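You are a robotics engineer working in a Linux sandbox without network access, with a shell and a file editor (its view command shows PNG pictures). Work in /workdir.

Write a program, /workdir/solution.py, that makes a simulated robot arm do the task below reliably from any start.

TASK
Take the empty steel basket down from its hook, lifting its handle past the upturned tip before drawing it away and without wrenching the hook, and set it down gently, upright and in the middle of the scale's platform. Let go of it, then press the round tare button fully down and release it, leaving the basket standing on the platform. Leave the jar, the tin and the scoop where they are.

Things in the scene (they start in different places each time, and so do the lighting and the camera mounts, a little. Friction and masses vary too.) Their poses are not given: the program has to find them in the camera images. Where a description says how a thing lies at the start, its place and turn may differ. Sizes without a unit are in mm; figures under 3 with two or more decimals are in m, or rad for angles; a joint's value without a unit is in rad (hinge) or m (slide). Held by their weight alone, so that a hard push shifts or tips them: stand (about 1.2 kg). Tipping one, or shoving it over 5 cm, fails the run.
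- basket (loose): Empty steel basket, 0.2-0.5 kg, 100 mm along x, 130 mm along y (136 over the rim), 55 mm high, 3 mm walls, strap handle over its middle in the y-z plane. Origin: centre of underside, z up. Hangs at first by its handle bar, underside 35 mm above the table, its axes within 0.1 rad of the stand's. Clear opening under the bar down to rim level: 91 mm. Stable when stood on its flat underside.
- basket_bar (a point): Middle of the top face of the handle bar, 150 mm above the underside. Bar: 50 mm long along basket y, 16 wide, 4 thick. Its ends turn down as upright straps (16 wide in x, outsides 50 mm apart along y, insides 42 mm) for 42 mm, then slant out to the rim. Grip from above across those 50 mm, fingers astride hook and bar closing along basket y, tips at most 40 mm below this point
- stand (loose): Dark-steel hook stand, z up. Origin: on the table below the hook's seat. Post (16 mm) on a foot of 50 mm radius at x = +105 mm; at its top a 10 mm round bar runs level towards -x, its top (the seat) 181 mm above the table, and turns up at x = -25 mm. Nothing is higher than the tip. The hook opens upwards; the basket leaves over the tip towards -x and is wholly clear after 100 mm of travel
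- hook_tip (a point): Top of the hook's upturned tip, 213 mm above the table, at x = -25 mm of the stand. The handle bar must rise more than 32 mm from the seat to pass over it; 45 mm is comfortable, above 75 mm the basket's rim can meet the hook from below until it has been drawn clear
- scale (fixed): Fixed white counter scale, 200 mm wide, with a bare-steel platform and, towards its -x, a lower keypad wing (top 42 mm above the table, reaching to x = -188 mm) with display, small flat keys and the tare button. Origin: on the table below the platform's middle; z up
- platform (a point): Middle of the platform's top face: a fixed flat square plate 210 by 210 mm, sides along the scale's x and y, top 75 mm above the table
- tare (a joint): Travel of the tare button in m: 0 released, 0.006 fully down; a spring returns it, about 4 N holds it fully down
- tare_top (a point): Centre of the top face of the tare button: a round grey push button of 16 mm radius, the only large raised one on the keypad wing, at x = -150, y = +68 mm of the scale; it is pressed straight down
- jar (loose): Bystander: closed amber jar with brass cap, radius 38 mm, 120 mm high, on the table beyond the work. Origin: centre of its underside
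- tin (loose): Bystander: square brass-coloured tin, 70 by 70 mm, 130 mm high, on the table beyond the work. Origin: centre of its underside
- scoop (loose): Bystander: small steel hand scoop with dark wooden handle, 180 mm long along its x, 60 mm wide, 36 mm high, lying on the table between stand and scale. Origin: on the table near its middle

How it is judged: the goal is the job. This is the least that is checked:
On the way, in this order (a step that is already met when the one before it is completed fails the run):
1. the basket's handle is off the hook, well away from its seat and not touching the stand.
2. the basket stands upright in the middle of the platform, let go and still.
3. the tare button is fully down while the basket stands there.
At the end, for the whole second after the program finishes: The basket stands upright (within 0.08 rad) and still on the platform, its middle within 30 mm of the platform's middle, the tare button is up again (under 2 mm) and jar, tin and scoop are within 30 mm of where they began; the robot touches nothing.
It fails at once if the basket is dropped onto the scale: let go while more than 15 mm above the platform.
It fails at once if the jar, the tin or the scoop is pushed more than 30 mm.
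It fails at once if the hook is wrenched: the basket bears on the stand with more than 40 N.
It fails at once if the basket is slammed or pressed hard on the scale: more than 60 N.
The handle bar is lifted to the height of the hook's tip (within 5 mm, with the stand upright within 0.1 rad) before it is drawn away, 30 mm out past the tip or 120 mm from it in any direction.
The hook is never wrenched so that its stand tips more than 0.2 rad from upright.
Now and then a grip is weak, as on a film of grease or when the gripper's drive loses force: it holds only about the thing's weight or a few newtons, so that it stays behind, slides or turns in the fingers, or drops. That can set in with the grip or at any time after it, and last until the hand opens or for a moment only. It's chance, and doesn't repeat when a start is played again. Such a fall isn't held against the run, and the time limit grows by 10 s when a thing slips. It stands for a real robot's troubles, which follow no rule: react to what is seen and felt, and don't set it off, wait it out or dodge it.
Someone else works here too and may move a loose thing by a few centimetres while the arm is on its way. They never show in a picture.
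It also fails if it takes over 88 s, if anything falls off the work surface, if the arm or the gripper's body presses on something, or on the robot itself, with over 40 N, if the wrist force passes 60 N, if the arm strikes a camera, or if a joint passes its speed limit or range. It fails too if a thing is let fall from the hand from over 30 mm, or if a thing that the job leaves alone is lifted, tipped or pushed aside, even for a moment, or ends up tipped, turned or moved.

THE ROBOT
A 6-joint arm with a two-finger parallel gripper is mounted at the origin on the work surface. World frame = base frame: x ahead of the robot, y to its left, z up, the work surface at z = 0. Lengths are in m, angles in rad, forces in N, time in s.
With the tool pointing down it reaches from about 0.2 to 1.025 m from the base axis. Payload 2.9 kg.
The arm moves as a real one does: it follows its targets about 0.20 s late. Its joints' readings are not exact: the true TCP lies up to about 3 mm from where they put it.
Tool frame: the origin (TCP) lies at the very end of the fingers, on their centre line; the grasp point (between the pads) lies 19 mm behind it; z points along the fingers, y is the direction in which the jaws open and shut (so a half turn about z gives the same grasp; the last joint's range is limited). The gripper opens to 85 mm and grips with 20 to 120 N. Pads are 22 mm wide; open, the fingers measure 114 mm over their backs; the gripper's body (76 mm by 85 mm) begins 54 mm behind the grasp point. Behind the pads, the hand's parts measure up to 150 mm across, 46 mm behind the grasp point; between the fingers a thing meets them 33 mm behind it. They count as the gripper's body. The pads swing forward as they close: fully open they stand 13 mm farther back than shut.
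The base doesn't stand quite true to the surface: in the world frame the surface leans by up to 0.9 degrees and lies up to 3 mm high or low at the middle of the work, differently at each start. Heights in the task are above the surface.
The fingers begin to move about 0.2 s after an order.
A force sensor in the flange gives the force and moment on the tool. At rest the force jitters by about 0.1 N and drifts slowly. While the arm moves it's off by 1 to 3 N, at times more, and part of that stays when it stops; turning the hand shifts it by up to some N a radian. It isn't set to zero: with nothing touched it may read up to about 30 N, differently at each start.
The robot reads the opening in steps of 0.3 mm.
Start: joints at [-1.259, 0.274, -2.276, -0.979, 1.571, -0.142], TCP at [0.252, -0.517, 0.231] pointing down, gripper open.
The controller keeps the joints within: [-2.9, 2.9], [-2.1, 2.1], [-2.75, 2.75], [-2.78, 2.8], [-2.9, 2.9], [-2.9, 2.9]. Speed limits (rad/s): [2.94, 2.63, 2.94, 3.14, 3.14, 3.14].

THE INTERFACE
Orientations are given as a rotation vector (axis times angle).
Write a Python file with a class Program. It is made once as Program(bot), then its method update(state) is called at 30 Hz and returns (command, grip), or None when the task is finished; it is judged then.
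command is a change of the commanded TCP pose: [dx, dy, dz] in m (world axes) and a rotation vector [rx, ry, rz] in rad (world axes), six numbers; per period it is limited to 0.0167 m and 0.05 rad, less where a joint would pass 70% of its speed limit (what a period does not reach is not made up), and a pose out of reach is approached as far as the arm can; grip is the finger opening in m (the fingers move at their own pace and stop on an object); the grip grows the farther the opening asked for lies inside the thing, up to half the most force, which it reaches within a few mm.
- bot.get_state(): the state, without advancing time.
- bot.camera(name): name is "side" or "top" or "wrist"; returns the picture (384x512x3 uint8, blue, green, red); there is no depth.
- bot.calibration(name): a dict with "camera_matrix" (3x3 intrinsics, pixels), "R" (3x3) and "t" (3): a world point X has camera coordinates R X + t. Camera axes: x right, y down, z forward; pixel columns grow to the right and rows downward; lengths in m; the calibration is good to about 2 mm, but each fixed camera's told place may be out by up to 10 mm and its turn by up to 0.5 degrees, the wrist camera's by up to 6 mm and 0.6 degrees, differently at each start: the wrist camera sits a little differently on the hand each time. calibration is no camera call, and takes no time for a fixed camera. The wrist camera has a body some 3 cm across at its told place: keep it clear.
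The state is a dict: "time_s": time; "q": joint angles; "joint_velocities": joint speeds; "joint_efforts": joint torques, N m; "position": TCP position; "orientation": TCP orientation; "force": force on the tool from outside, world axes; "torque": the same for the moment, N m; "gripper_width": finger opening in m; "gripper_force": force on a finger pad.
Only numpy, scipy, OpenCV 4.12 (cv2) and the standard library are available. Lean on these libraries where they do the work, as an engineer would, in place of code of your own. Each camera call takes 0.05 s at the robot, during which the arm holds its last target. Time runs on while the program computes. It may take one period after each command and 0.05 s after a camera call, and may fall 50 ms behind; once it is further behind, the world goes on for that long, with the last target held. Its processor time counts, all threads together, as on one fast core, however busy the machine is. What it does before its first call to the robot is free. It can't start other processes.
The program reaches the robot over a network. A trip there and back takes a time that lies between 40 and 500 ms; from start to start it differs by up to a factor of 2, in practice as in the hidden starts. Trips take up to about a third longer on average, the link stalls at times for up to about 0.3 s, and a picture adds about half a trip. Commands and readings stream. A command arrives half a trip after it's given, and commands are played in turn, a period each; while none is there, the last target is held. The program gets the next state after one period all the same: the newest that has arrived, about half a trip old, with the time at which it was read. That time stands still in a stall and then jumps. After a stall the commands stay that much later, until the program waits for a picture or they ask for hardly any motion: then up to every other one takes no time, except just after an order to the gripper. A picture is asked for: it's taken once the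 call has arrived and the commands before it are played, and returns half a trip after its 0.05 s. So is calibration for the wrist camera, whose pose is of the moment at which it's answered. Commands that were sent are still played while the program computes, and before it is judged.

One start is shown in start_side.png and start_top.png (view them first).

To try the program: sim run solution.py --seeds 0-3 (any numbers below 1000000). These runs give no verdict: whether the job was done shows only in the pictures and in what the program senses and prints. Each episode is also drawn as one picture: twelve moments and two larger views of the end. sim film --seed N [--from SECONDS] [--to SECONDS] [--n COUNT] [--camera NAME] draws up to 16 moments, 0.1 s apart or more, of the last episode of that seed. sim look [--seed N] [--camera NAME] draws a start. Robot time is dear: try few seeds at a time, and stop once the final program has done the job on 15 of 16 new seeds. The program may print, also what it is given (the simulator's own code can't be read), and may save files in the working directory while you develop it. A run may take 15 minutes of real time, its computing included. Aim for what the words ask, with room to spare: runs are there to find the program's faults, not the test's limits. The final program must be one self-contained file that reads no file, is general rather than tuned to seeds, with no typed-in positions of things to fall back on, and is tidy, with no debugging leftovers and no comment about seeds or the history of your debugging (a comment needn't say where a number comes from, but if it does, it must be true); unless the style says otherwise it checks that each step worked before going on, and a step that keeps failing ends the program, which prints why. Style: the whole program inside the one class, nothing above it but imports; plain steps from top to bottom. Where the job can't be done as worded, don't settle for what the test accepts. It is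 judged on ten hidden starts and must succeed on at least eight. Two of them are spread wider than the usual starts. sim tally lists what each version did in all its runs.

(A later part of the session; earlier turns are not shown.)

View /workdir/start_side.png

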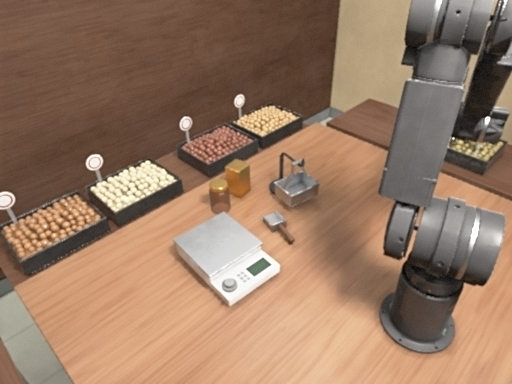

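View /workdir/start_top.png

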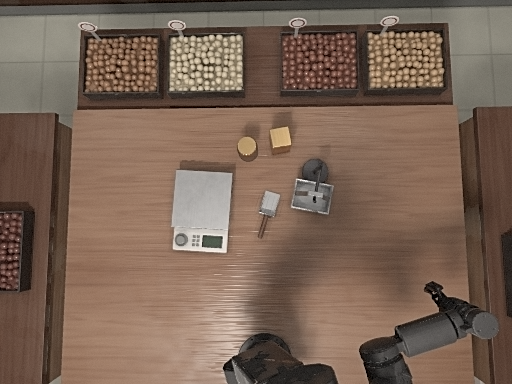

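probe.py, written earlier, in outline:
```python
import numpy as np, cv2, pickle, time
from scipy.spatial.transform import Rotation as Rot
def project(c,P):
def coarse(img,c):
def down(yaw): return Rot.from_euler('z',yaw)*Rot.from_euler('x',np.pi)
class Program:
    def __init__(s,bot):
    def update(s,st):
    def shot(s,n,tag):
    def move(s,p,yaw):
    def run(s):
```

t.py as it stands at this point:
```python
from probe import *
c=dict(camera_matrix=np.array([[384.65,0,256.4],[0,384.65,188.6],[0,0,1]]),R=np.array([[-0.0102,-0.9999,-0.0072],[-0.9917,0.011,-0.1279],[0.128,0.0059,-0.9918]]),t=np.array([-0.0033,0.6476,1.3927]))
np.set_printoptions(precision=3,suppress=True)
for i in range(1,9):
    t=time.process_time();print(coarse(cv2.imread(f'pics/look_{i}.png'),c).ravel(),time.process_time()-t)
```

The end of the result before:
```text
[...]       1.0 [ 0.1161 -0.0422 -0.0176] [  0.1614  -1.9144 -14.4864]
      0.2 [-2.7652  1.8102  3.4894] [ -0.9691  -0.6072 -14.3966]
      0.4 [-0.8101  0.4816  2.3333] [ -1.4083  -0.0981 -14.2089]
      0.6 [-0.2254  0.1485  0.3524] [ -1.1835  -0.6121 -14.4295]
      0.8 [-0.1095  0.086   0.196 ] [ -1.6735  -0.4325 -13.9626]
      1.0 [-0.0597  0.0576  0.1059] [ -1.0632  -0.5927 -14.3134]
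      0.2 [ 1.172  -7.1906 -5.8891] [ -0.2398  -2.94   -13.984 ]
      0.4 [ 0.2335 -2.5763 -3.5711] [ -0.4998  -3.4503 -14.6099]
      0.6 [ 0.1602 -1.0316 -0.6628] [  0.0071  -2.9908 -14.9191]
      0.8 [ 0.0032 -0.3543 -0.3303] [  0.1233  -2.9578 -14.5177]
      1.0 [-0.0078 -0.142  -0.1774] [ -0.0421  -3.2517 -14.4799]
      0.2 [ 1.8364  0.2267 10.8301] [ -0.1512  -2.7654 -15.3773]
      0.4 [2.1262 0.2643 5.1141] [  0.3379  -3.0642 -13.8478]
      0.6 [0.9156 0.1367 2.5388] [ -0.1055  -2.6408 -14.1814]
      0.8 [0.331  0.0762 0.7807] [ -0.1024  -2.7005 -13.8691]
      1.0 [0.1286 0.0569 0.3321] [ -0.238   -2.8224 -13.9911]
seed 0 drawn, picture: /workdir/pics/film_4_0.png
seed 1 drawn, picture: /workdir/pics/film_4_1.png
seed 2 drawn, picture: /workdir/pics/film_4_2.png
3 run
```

```bash
cd /workdir; cat > t.py <<'E'
from probe import *
import glob
np.set_printoptions(precision=4,suppress=True,linewidth=150)
rows=[];z=[]
for f in sorted(glob.glob('data/p_*')):
    sc,b,rec=pickle.load(open(f,'rb')); r={t:(i,c,s) for t,i,c,s in rec}
    rows.append(np.hstack([r[k][0] for k in('scale0','scale1','b0','side1')]))
    z.append(cv2.resize(r['b1'][0][20:350,100:460],None,fx=1.8,fy=1.8,interpolation=cv2.INTER_CUBIC))
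    for k in ('scale0','scale1','scale2','b0','b1'):
        i,c,s=r[k]; T=Rot.from_rotvec(s['orientation']).as_matrix()
        print(k,T.T@(-c['R'].T@c['t']-s['position']),Rot.from_matrix(c['R']@T).as_rotvec(),c['camera_matrix'][[0,0,1],[0,2,2]],s['q'])
cv2.imwrite('m.png',np.vstack(rows));cv2.imwrite('z.png',np.hstack(z))
E
python3 t.py
```

View /workdir/m.png

View /workdir/z.png

```text
scale0 [ 0.0798 -0.0128 -0.1426] [ 0.2462  0.2451 -1.5571] [298.8587 253.3361 191.8718] [ 0.3745  0.225  -2.1377 -0.792   1.5708  1.2344]
scale1 [ 0.0798 -0.0128 -0.1426] [ 0.2462  0.2451 -1.5571] [298.8587 253.3361 191.8718] [ 0.3568  0.2019 -2.1704 -0.8016  1.5708  0.4168]
scale2 [ 0.0798 -0.0128 -0.1426] [ 0.2462  0.2451 -1.5571] [298.8587 253.3361 191.8718] [ 0.3302  0.1975 -2.1762 -0.8032  1.5708 -0.4102]
b0 [ 0.0798 -0.0128 -0.1426] [ 0.2462  0.2451 -1.5571] [298.8587 253.3361 191.8718] [-0.6706  0.1597 -2.078  -0.6669  1.5708 -1.3906]
b1 [ 0.0798 -0.0128 -0.1426] [ 0.2462  0.2451 -1.5571] [298.8587 253.3361 191.8718] [-0.6706  0.2848 -2.1712 -0.8862  1.5708 -1.3906]
scale0 [ 0.0798 -0.0128 -0.1426] [ 0.2462  0.2451 -1.5571] [298.8587 253.3361 191.8718] [-0.4484  0.1807 -2.1981 -0.8083  1.5708  0.6515]
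scale1 [ 0.0798 -0.0128 -0.1426] [ 0.2462  0.2451 -1.5571] [298.8587 253.3361 191.8718] [-0.4747  0.1702 -2.2126 -0.8122  1.5708 -0.1747]
scale2 [ 0.0798 -0.0128 -0.1426] [ 0.2462  0.2451 -1.5571] [298.8587 253.3361 191.8718] [-0.4973  0.1825 -2.1962 -0.8081  1.5708 -0.9976]
b0 [ 0.0798 -0.0128 -0.1426] [ 0.2462  0.2451 -1.5571] [298.8587 253.3361 191.8718] [ 0.1031 -0.024  -2.2821 -0.6873  1.5708  0.8231]
b1 [ 0.0798 -0.0128 -0.1426] [ 0.2462  0.2451 -1.5571] [298.8587 253.3361 191.8718] [ 0.1034  0.1308 -2.3919 -0.9522  1.5708  0.8235]
scale0 [ 0.0798 -0.0128 -0.1426] [ 0.2462  0.2451 -1.5571] [298.8587 253.3361 191.8718] [-0.4607  0.1938 -2.181  -0.804   1.5708  0.2192]
scale1 [ 0.0798 -0.0128 -0.1426] [ 0.2462  0.2451 -1.5571] [298.8587 253.3361 191.8718] [-0.4867  0.1955 -2.1788 -0.804   1.5708 -0.6066]
scale2 [ 0.0798 -0.0128 -0.1426] [ 0.2462  0.2451 -1.5571] [298.8587 253.3361 191.8718] [-0.5005  0.2177 -2.1488 -0.7953  1.5708 -1.4208]
b0 [ 0.0798 -0.0128 -0.1426] [ 0.2462  0.2451 -1.5571] [298.8587 253.3361 191.8718] [ 0.1779  0.3228 -1.8542 -0.6061  1.5708  1.0179]
b1 [ 0.0798 -0.0128 -0.1426] [ 0.2462  0.2451 -1.5571] [298.8587 253.3361 191.8718] [ 0.1788  0.4262 -1.938  -0.7942  1.5708  1.0182]
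```

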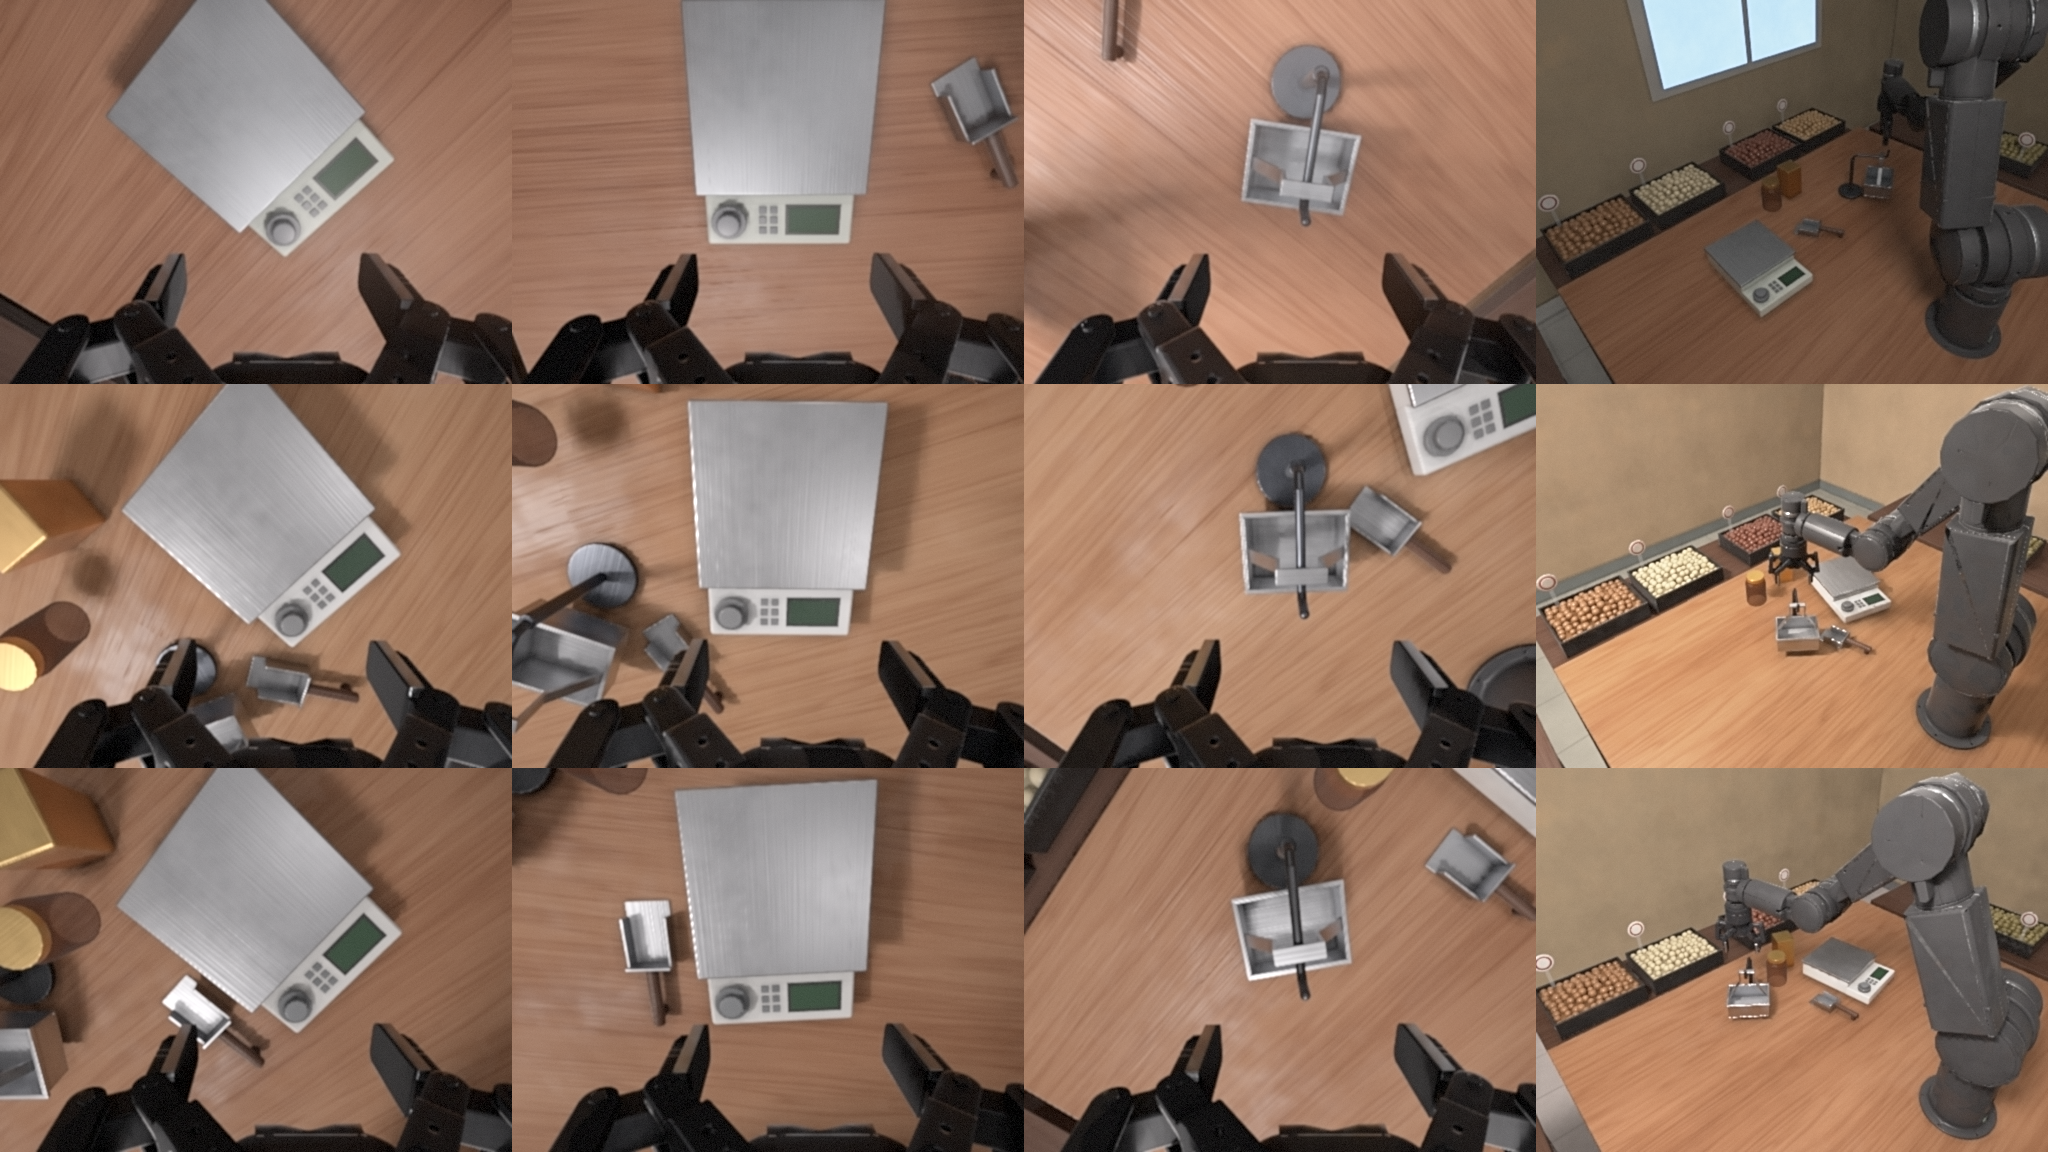

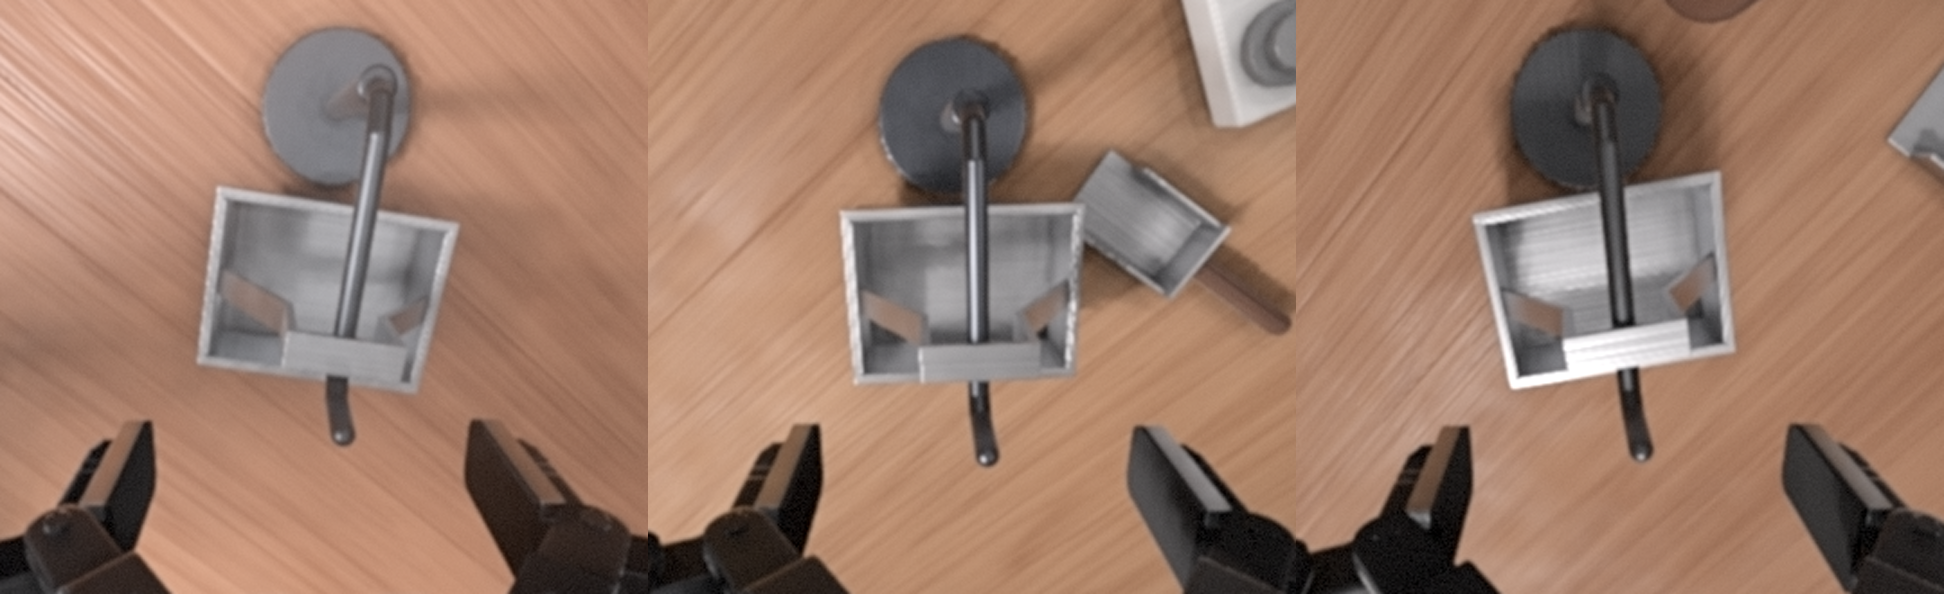

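```bash
cd /workdir; ls . data; cat > t.py <<'E'
from probe import *
import glob
from scipy.optimize import least_squares
np.set_printoptions(precision=2,suppress=True,linewidth=170)
def pose(p,r=(0,0,0)):
    T=np.eye(4);T[:3,:3]=cv2.Rodrigues(np.array(r,float))[0];T[:3,3]=p;return T
def outline(c,step=.004):
    c=np.array(c,float);o=[]
    for a,b in zip(c,c[1:]):
        L=np.linalg.norm(b-a);n=max(2,int(L/step))
        p=a+np.outer((np.arange(n)+1)/(n+1),b-a);o.append(np.stack([p,p+(b-a)/L*.001],1))
    return np.vstack(o)
def rect(x,y,z): return [(x,y,z),(-x,y,z),(-x,-y,z),(x,-y,z),(x,y,z)]
def proj(K,T,P):
    q=(P@T[:3,:3].T+T[:3,3])@K.T;return q[...,:2]/q[...,2:]
def feat(im):
    f=np.log(cv2.GaussianBlur(im.astype(np.float32),(0,0),.6)+25);return 2*f[...,0]-f[...,2]
def featf(im): return cv2.GaussianBlur(im[...,2].astype(np.float32),(0,0),.6)/-150
def match(F,K,T,E,r):
    uv=proj(K,T,E);t=uv[:,1]-uv[:,0];t/=np.linalg.norm(t,axis=1)[:,None];n=np.c_[t[:,1],-t[:,0]]
    s=np.arange(-r-1,r+1.01,.25);pr=cv2.remap(F,(uv[:,:1]+s[None,:,None]*n[:,None]).astype(np.float32),None,cv2.INTER_CUBIC,borderMode=cv2.BORDER_REPLICATE)
    g=pr[:,8:]-pr[:,:-8];k=g.argmax(1);ok=(g.max(1)>.04)&(k>0)&(k<g.shape[1]-1)
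    return E[ok,0],(uv[:,0]+s[4:-4][k,None]*n)[ok],n[ok]
def fit(obs,K,sig,rs):
    x=np.zeros(len(sig))
    for r in rs:
        M=[match(F,K,f(x*sig),E,r) for F,E,f in obs]
        def res(x): return np.concatenate([((proj(K,o[2](x*sig),P)-u)*n).sum(1) for o,(P,u,n) in zip(obs,M)]+[x])
        s=least_squares(res,x,loss='cauchy',f_scale=max(.5,r/4));x=s.x
    return x*sig,np.mean(abs(s.fun)<.7),np.median(abs(s.fun))
inv=np.linalg.inv
SC=np.vstack([outline([(-.105,-.105,.075),(.105,-.105,.075),(.105,.105,.075),(-.105,.105,.075)],.008),outline([(-.135,.1,.042),(-.188,.1,.042),(-.188,-.1,.042),(-.135,-.1,.042)],.008)])
w=.0427
fl=np.array([(.011,w+.006,-.013),(.011,w,-.013),(-.011,w,-.013),(-.011,w,-.04)])
FI=np.vstack([outline(fl,.0015),outline((fl*[1,-1,1])[::-1],.0015)])
BA=np.vstack([outline(rect(.053,.068,.055)),outline(rect(.047,.062,.055)[::-1]),outline(rect(.008,.025,.15),.003)])
def draw(im,K,T,E,z=3):
    for u in proj(K,T,E[:,0]): cv2.circle(im,tuple(np.round((u+.5)*z-.5).astype(int).tolist()),1,(0,255,0),-1)
up=lambda i:cv2.resize(i,None,fx=3,fy=3,interpolation=cv2.INTER_CUBIC)
out=[];o2=[]
for f in sorted(glob.glob('data/p_*')):
    sc,b,rec=pickle.load(open(f,'rb')); r={t:(i,c,pose(s['position'],s['orientation'])) for t,i,c,s in rec}
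    i,c,T=r['b0'];K=c['camera_matrix'];C=np.eye(4);C[:3,:3]=c['R'];C[:3,3]=c['t'];M=inv(C@T)
    def mount(x): 
        m=pose((0,0,0),x[3:6])@M;m[:3,3]=M[:3,3]+x[:3];return m
    S=pose((sc[1],sc[2],0),(0,0,sc[3]));ms=[.004]*3+[.006]*3
    x,*q=fit([(feat(r[k][0]),SC,lambda x,k=k:inv(r[k][2]@mount(x))@S@pose(x[6:9],x[9:])) for k in('scale0','scale1','scale2')],K,np.array(ms+[.02,.02,.004,.01,.01,.1]),(20,10,4,3))
    print(f,'\nbundle',x*1000,q)
    for k in ('scale0','scale1','scale2','b0','b1'):
        m,*q=fit([(featf(r[k][0]),FI,lambda x:inv(mount(x)))],K,np.array([.004]*3+[.003]*3),(18,8,4,3));print('fingers',m*1000,q)
    for k in ('scale0','scale2','scale1'):
        x,*q=fit([(feat(r[k][0]),SC,lambda x:inv(r[k][2]@mount(m))@S@pose(x[:3],x[3:]))],K,np.array([.02,.02,.004,.01,.01,.1]),(20,10,4,3));print(k,x*1000,q)
    im=up(r[k][0]);draw(im,K,inv(r[k][2]@mount(m))@S@pose(x[:3],x[3:]),SC);draw(im,K,inv(mount(m)),FI);o2.append(im[:960,480:1260])
    B=pose((b[1],b[2],.035),(0,0,b[3]))
    for k in ('b0','b1'):
        x,*q=fit([(feat(r[k][0]),outline(rect(.053,.068,.055)),lambda x:inv(r[k][2]@mount(m))@B@pose(x[:3],x[3:]))],K,np.array([.02,.02,.002,.001,.001,.2]),(20,10,4));B=B@pose(x[:3],x[3:])
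        x,*q=fit([(feat(r[k][0]),BA,lambda x:inv(r[k][2]@mount(m))@B@pose(x[:3],x[3:]))],K,np.array([.02,.02,.02,.05,.05,.2]),(4,3,2));B=B@pose(x[:3],x[3:])
        print(k,B[:3,3]*1000,(B@[0,0,.15,1])*1000,Rot.from_matrix(B[:3,:3]).as_euler('xyz')*1000,q)
    im=up(r[k][0]);draw(im,K,inv(r[k][2]@mount(m))@B,BA);out.append(im[270:800,580:1130])
cv2.imwrite('z.png',np.hstack(out));cv2.imwrite('m.png',np.hstack(o2))
E
python3 t.py
```

View /workdir/m.png

View /workdir/z.png

```text
.:
data
m.png
pics
probe.py
probe_side.png
probe_top.png
probe_wrist.png
start_side.png
start_top.png
t.py
z.png

data:
p_582_278.pkl
p_602_-205.pkl
p_614_-193.pkl
data/p_582_278.pkl 
bundle [ 2.62  2.55 -1.98 -3.46  1.09 -0.27 10.42 -9.89 -1.97 -2.02 22.6   2.27] [np.float64(0.9069069069069069), np.float64(0.24565237031014825)]
fingers [ 1.13  3.37  1.26 -0.14 -0.01 -0.08] [np.float64(0.9285714285714286), np.float64(0.1337936009207222)]
fingers [ 1.15  3.35  1.47 -2.25  0.09  1.19] [np.float64(0.9285714285714286), np.float64(0.13179132511370104)]
fingers [ 1.2   3.34  1.47 -1.99  0.08  1.33] [np.float64(0.9285714285714286), np.float64(0.13471512953123893)]
fingers [ 1.21  3.44  1.57 -0.95  0.14  1.  ] [np.float64(0.9571428571428572), np.float64(0.15627274360047377)]
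fingers [ 1.2   3.39  1.52 -1.3   0.1   1.02] [np.float64(0.9428571428571428), np.float64(0.18033420996786842)]
scale0 [ 9.46 -8.68 -5.15 -5.5  22.56  2.83] [np.float64(0.9090909090909091), np.float64(0.24066506566638943)]
scale2 [  9.06 -11.    -5.33   2.89  26.51  -0.16] [np.float64(0.9565217391304348), np.float64(0.2373502013534587)]
scale1 [ 7.43 -9.91 -6.06 -1.53 13.67  0.54] [np.float64(0.9739130434782609), np.float64(0.03656014236140942)]
b0 [ 527.79 -328.82   38.61] [ 529.8  -327.62  188.59 1000.  ] [  0.5   15.63 570.61] [np.float64(0.8543307086614174), np.float64(0.26246899902985676)]
b1 [ 527.86 -328.36   38.14] [ 530.27 -327.66  188.12 1000.  ] [  4.68  16.05 568.94] [np.float64(0.8454935622317596), np.float64(0.2502112452145714)]
data/p_602_-205.pkl 
bundle [  3.97  -1.1   -2.65   4.36   0.31   0.04  -2.7   -6.53  -2.65   1.61  -7.46 -10.58] [np.float64(0.9169054441260746), np.float64(0.2413575049230013)]
fingers [ 3.62 -1.08 -0.01  2.05  0.2  -0.82] [np.float64(0.8904109589041096), np.float64(0.1915136502384347)]
fingers [ 3.58 -0.31 -0.18  8.47 -0.03 -0.46] [np.float64(0.9565217391304348), np.float64(0.18719909870500268)]
fingers [ 3.66 -0.43 -0.24  7.23  0.08 -0.94] [np.float64(0.9285714285714286), np.float64(0.13315137555257198)]
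fingers [ 3.29 -1.66  0.1   1.09  0.02 -5.83] [np.float64(0.9428571428571428), np.float64(0.14616401992925016)]
fingers [ 3.36 -0.93  0.08  3.62  0.02 -1.94] [np.float64(0.9285714285714286), np.float64(0.1390463833691472)]
scale0 [-3.58 -6.41 -5.12  1.12 -7.23 -7.93] [np.float64(0.8869565217391304), np.float64(0.25459760379379864)]
scale2 [-2.7  -7.58 -5.92 -0.83 -4.98 -9.89] [np.float64(0.9159663865546218), np.float64(0.2382398165710633)]
scale1 [-3.42 -7.15 -5.31  0.35 -6.86 -8.49] [np.float64(0.9586776859504132), np.float64(0.2361035481535446)]
b0 [493.07 132.49  35.49] [ 490.56  131.17  185.47 1000.  ] [  17.36   -7.41 -682.73] [np.float64(0.7795275590551181), np.float64(0.2912043022570795)]
b1 [492.18 133.02  35.33] [ 491.36  131.82  185.32 1000.  ] [   9.66    0.76 -682.21] [np.float64(0.7154471544715447), np.float64(0.2850557341319599)]
data/p_614_-193.pkl 
bundle [ 2.31 -1.69  0.07 -3.74  2.47  0.24 -4.32 -1.93  0.07  2.94 -2.76 48.21] [np.float64(0.9137931034482759), np.float64(0.2518708600331643)]
fingers [ 1.97 -1.95  2.04 -0.95  0.01  6.73] [np.float64(0.9142857142857143), np.float64(0.22274136209449008)]
fingers [ 2.07 -1.69  2.22 -0.83 -0.02  9.56] [np.float64(0.9705882352941176), np.float64(0.1946285951546688)]
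fingers [ 2.21 -2.01  2.09 -1.01 -0.01  6.65] [np.float64(0.9714285714285714), np.float64(0.16355591741350967)]
fingers [ 2.05 -1.67  2.18 -0.64 -0.1   9.04] [np.float64(0.9558823529411765), np.float64(0.18419590065252112)]
fingers [ 2.1  -1.62  2.17 -0.59 -0.08  9.64] [np.float64(0.9855072463768116), np.float64(0.1860344772111335)]
scale0 [-3.94 -0.05 -1.77  5.53 -5.76 39.91] [np.float64(0.8706896551724138), np.float64(0.2517576543078822)]
scale2 [-6.72 -2.1  -2.31  1.1   3.78 37.08] [np.float64(0.9401709401709402), np.float64(0.23687986648382178)]
scale1 [-5.73 -0.55 -1.99  2.42  0.78 38.05] [np.float64(0.9669421487603306), np.float64(0.23493224726779494)]
b0 [659.37 199.03  41.09] [ 657.86  197.37  191.08 1000.  ] [  14.93   -0.93 -678.42] [np.float64(0.8257575757575758), np.float64(0.36271378522829845)]
b1 [658.52 198.93  40.52] [ 657.74  197.21  190.51 1000.  ] [  12.21    3.18 -677.34] [np.float64(0.7838983050847458), np.float64(0.2607292564505425)]
```

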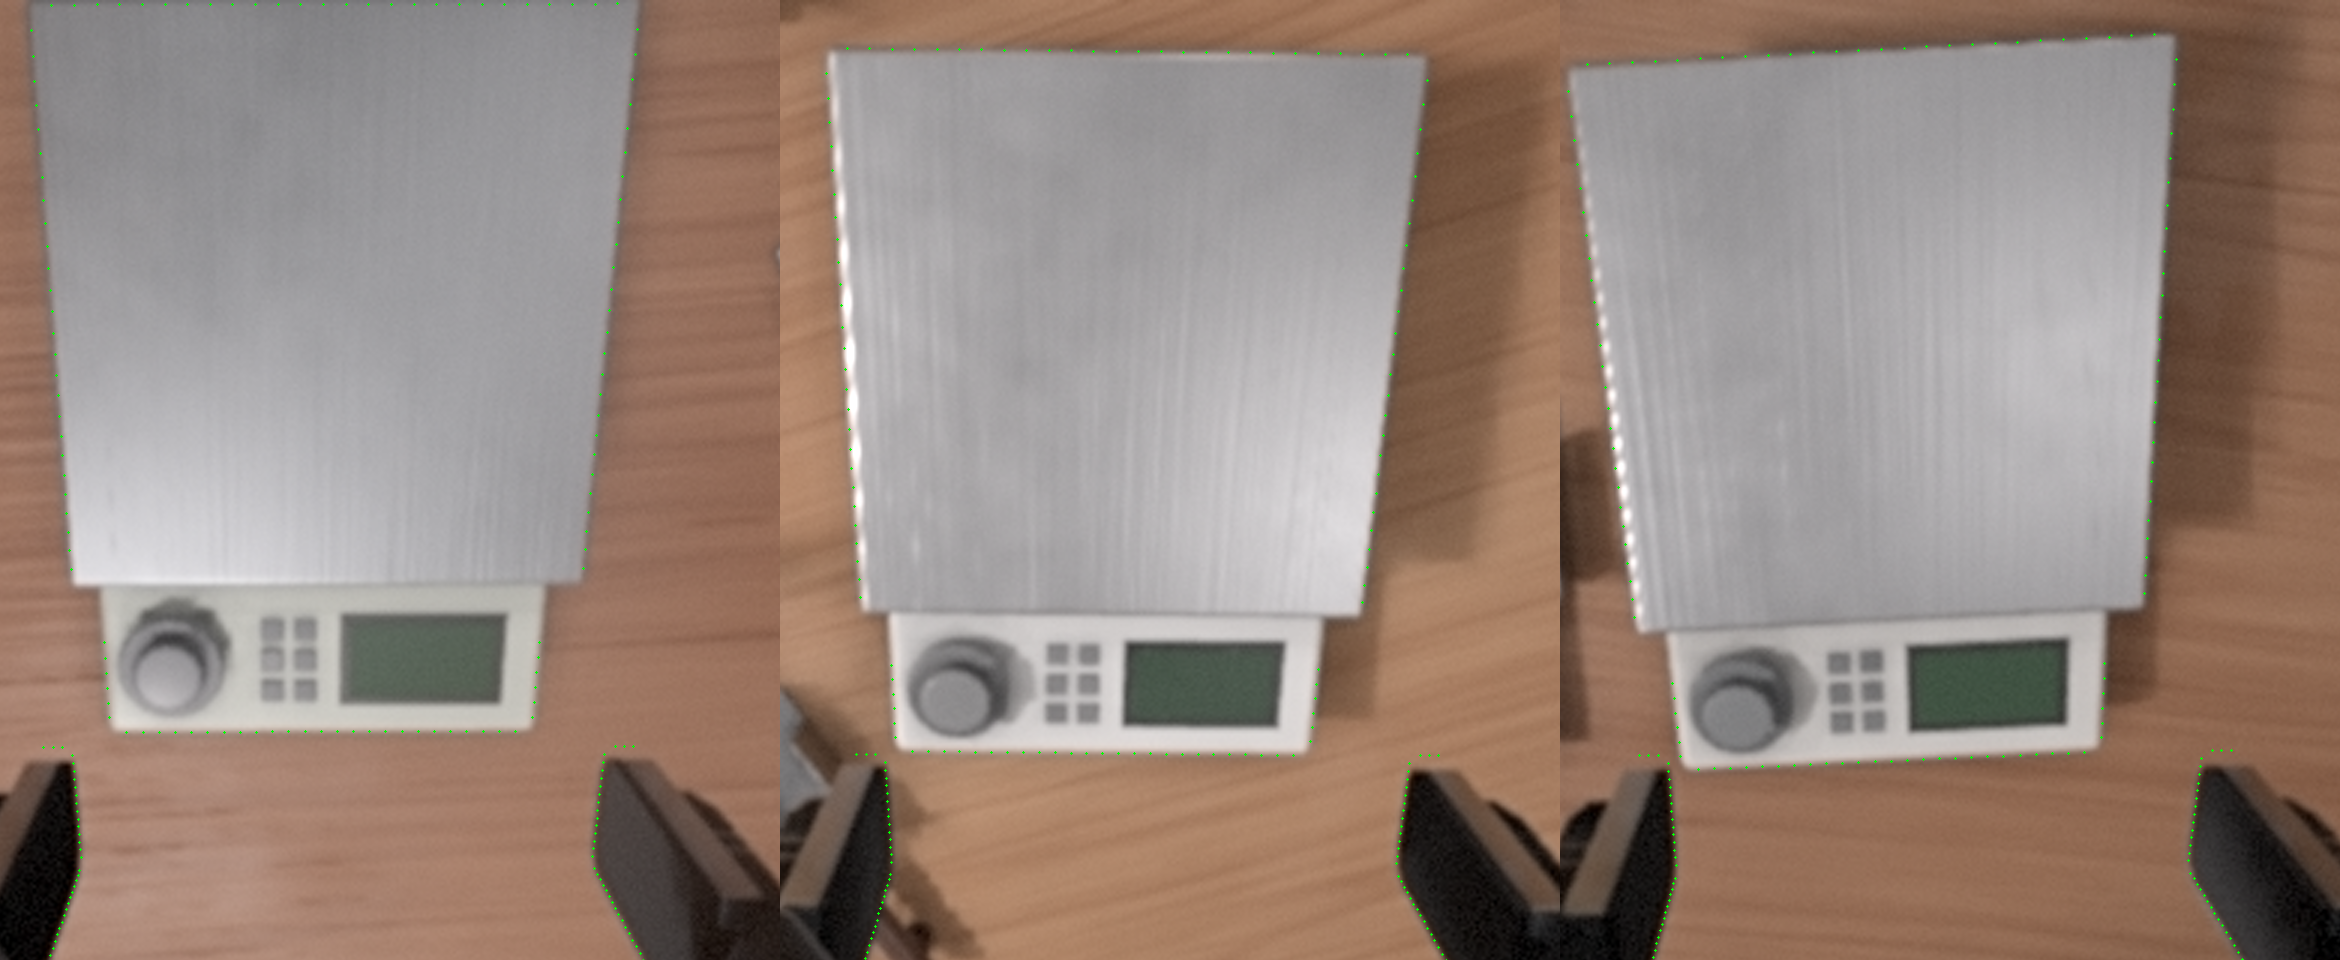

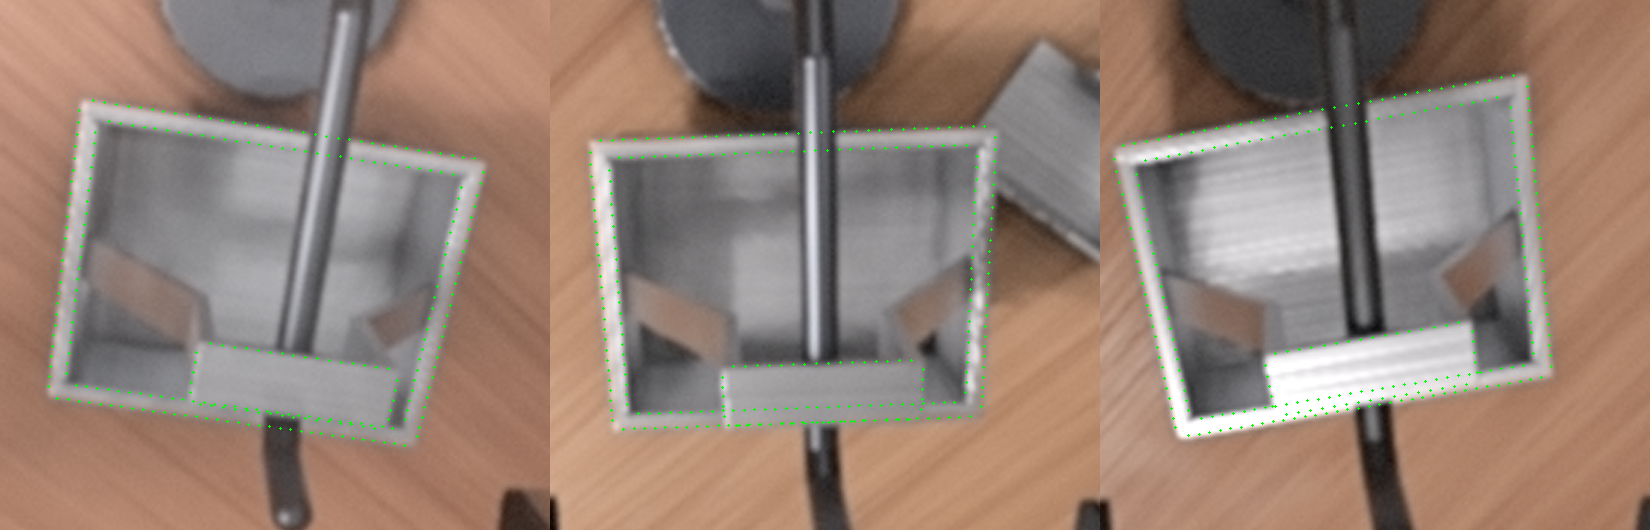

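```bash
cd /workdir; sed -n '1,/^up=/p' t.py > t2.py; cat >> t2.py <<'E'
for f in sorted(glob.glob('data/p_*')):
  sc,b,rec=pickle.load(open(f,'rb')); r={t:(i,c,pose(s['position'],s['orientation'])) for t,i,c,s in rec}
  i,c,T=r['b0'];K=c['camera_matrix'];C=np.eye(4);C[:3,:3]=c['R'];C[:3,3]=c['t'];M=inv(C@T)
  def mount(x): 
        m=pose((0,0,0),x[3:6])@M;m[:3,3]=M[:3,3]+x[:3];return m
  def lin(im):
    f=cv2.GaussianBlur(im.astype(np.float32),(0,0),.6)/150;return 1.5*f[...,0]-.5*f[...,2]
  m,*q=fit([(featf(r['b0'][0]),FI,lambda x:inv(mount(x)))],K,np.array([.004]*3+[.003]*3),(18,8,4,3))
  for ft in (feat,lin):
   for k1 in (.03,0,-.03,-.06,-.09):
    U=lambda k:ft(cv2.undistort(r[k][0],K,np.array([k1,0,0,0])))
    S=pose((sc[1],sc[2],0),(0,0,sc[3]));ms=[.002,.002,.0001]+[.006]*3
    x,*q=fit([(U(k),SC,lambda x,k=k:inv(r[k][2]@mount(m+x[:6]))@S@pose(x[6:9],x[9:])) for k in('scale0','scale1','scale2')],K,np.array(ms+[.02,.02,.004,.01,.01,.1]),(20,10,4,3))
    B=pose((b[1],b[2],.035),(0,0,b[3]));zs=[]
    for k in ('b0','b1'):
        y,*_=fit([(U(k),outline(rect(.053,.068,.055)),lambda x:inv(r[k][2]@mount(m))@B@pose(x[:3],x[3:]))],K,np.array([.02,.02,.002,.001,.001,.2]),(20,10,4));B=B@pose(y[:3],y[3:])
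        y,*_=fit([(U(k),BA,lambda x:inv(r[k][2]@mount(m))@B@pose(x[:3],x[3:]))],K,np.array([.02,.02,.02,.05,.05,.2]),(4,3,2));B=B@pose(y[:3],y[3:]);zs+=[B[2,3]*1000-35,_[1]]
    print(ft.__name__,k1,x[6:]*1000,np.array(q),np.array(zs))
E
python3 t2.py
```

```text
feat 0.03 [10.17 -9.99 -8.05 -0.46 19.87  1.29] [0.91 0.24] [3.01 0.25 2.54 0.25]
feat 0 [10.43 -9.97 -5.51 -1.55 21.93  1.01] [0.89 0.25] [3.6  0.24 3.05 0.25]
feat -0.03 [10.73 -9.92 -2.54 -0.43 23.67  0.66] [0.88 0.28] [3.98 0.26 3.6  0.24]
feat -0.06 [10.83 -9.88  0.47  1.06 31.08  1.13] [0.76 0.44] [4.51 0.25 4.24 0.24]
feat -0.09 [10.95 -9.69  3.58  4.93 38.85  1.16] [0.59 0.54] [5.22 0.25 4.65 0.26]
lin 0.03 [10.3  -9.88 -9.15  0.33 17.7   1.37] [0.92 0.23] [1.63 0.23 1.47 0.22]
lin 0 [10.52 -9.92 -6.68 -0.61 21.05  1.16] [0.9  0.26] [2.21 0.24 2.05 0.22]
lin -0.03 [10.74 -9.84 -3.67  1.08 25.08  0.73] [0.83 0.28] [2.55 0.23 2.58 0.24]
lin -0.06 [10.76 -9.8  -0.69  1.87 31.41  0.7 ] [0.69 0.48] [3.23 0.24 3.05 0.22]
lin -0.09 [11.   -9.69  2.47  4.6  34.34  0.93] [0.57 0.62] [3.66 0.23 3.66 0.24]
feat 0.03 [ -2.81  -6.38  -7.62   0.9  -11.73  -4.6 ] [0.85 0.28] [ 0.28  0.28 -0.09  0.27]
feat 0 [-2.65 -6.27 -5.42  1.84 -8.06 -4.74] [0.92 0.24] [0.54 0.29 0.45 0.29]
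feat -0.03 [-2.43 -6.34 -2.96  0.34 -4.99 -4.74] [0.94 0.23] [1.13 0.27 0.81 0.28]
feat -0.06 [-2.32 -6.19 -0.49  1.   -1.13 -4.73] [0.87 0.25] [1.64 0.28 1.41 0.32]
feat -0.09 [-2.06 -6.04  2.15  2.33  2.11 -5.68] [0.77 0.28] [2.31 0.45 1.86 0.3 ]
lin 0.03 [-2.66 -6.18 -9.31  1.65 -8.33 -4.71] [0.91 0.25] [-0.95  0.26 -0.55  0.25]
lin 0 [-2.5  -6.12 -6.85  3.13 -5.96 -4.77] [0.96 0.24] [-0.37  0.26 -0.    0.26]
lin -0.03 [-2.29 -5.99 -4.45  4.07 -3.37 -4.76] [0.95 0.23] [-0.08  0.26  0.15  0.26]
lin -0.06 [-2.16 -5.94 -1.97  3.16  0.66 -4.92] [0.87 0.25] [0.53 0.25 0.6  0.24]
lin -0.09 [-1.94 -5.85  0.7   4.61  5.27 -5.67] [0.79 0.29] [1.07 0.26 1.1  0.24]
feat 0.03 [-4.48 -2.25 -4.12  2.54 -7.17 39.6 ] [0.82 0.26] [5.54 0.36 5.12 0.27]
feat 0 [-4.37 -2.26 -2.01  1.87 -2.28 39.27] [0.91 0.25] [6.08 0.33 5.52 0.27]
feat -0.03 [-4.08 -2.21  0.51  2.65 -1.23 39.14] [0.92 0.23] [6.52 0.33 6.13 0.29]
feat -0.06 [-3.85 -2.05  2.82  2.49  1.82 38.55] [0.88 0.26] [7.15 0.36 6.74 0.27]
feat -0.09 [-3.69 -1.98  5.4   3.79  5.25 38.24] [0.77 0.3 ] [7.94 0.3  7.33 0.27]
lin 0.03 [-4.34 -2.1  -5.77  4.09 -4.55 38.98] [0.9  0.25] [4.81 0.25 4.45 0.26]
lin 0 [-4.22 -2.01 -3.52  2.89 -0.79 38.68] [0.93 0.23] [5.4  0.25 5.02 0.26]
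lin -0.03 [-4.04 -1.91 -1.15  3.67  1.31 39.02] [0.93 0.24] [5.95 0.24 5.4  0.25]
lin -0.06 [-3.88 -1.87  1.28  2.83  6.72 38.44] [0.91 0.26] [6.49 0.25 5.95 0.25]
lin -0.09 [-3.68 -1.75  3.87  2.18 11.76 38.48] [0.78 0.34] [7.07 0.25 6.61 0.26]
```

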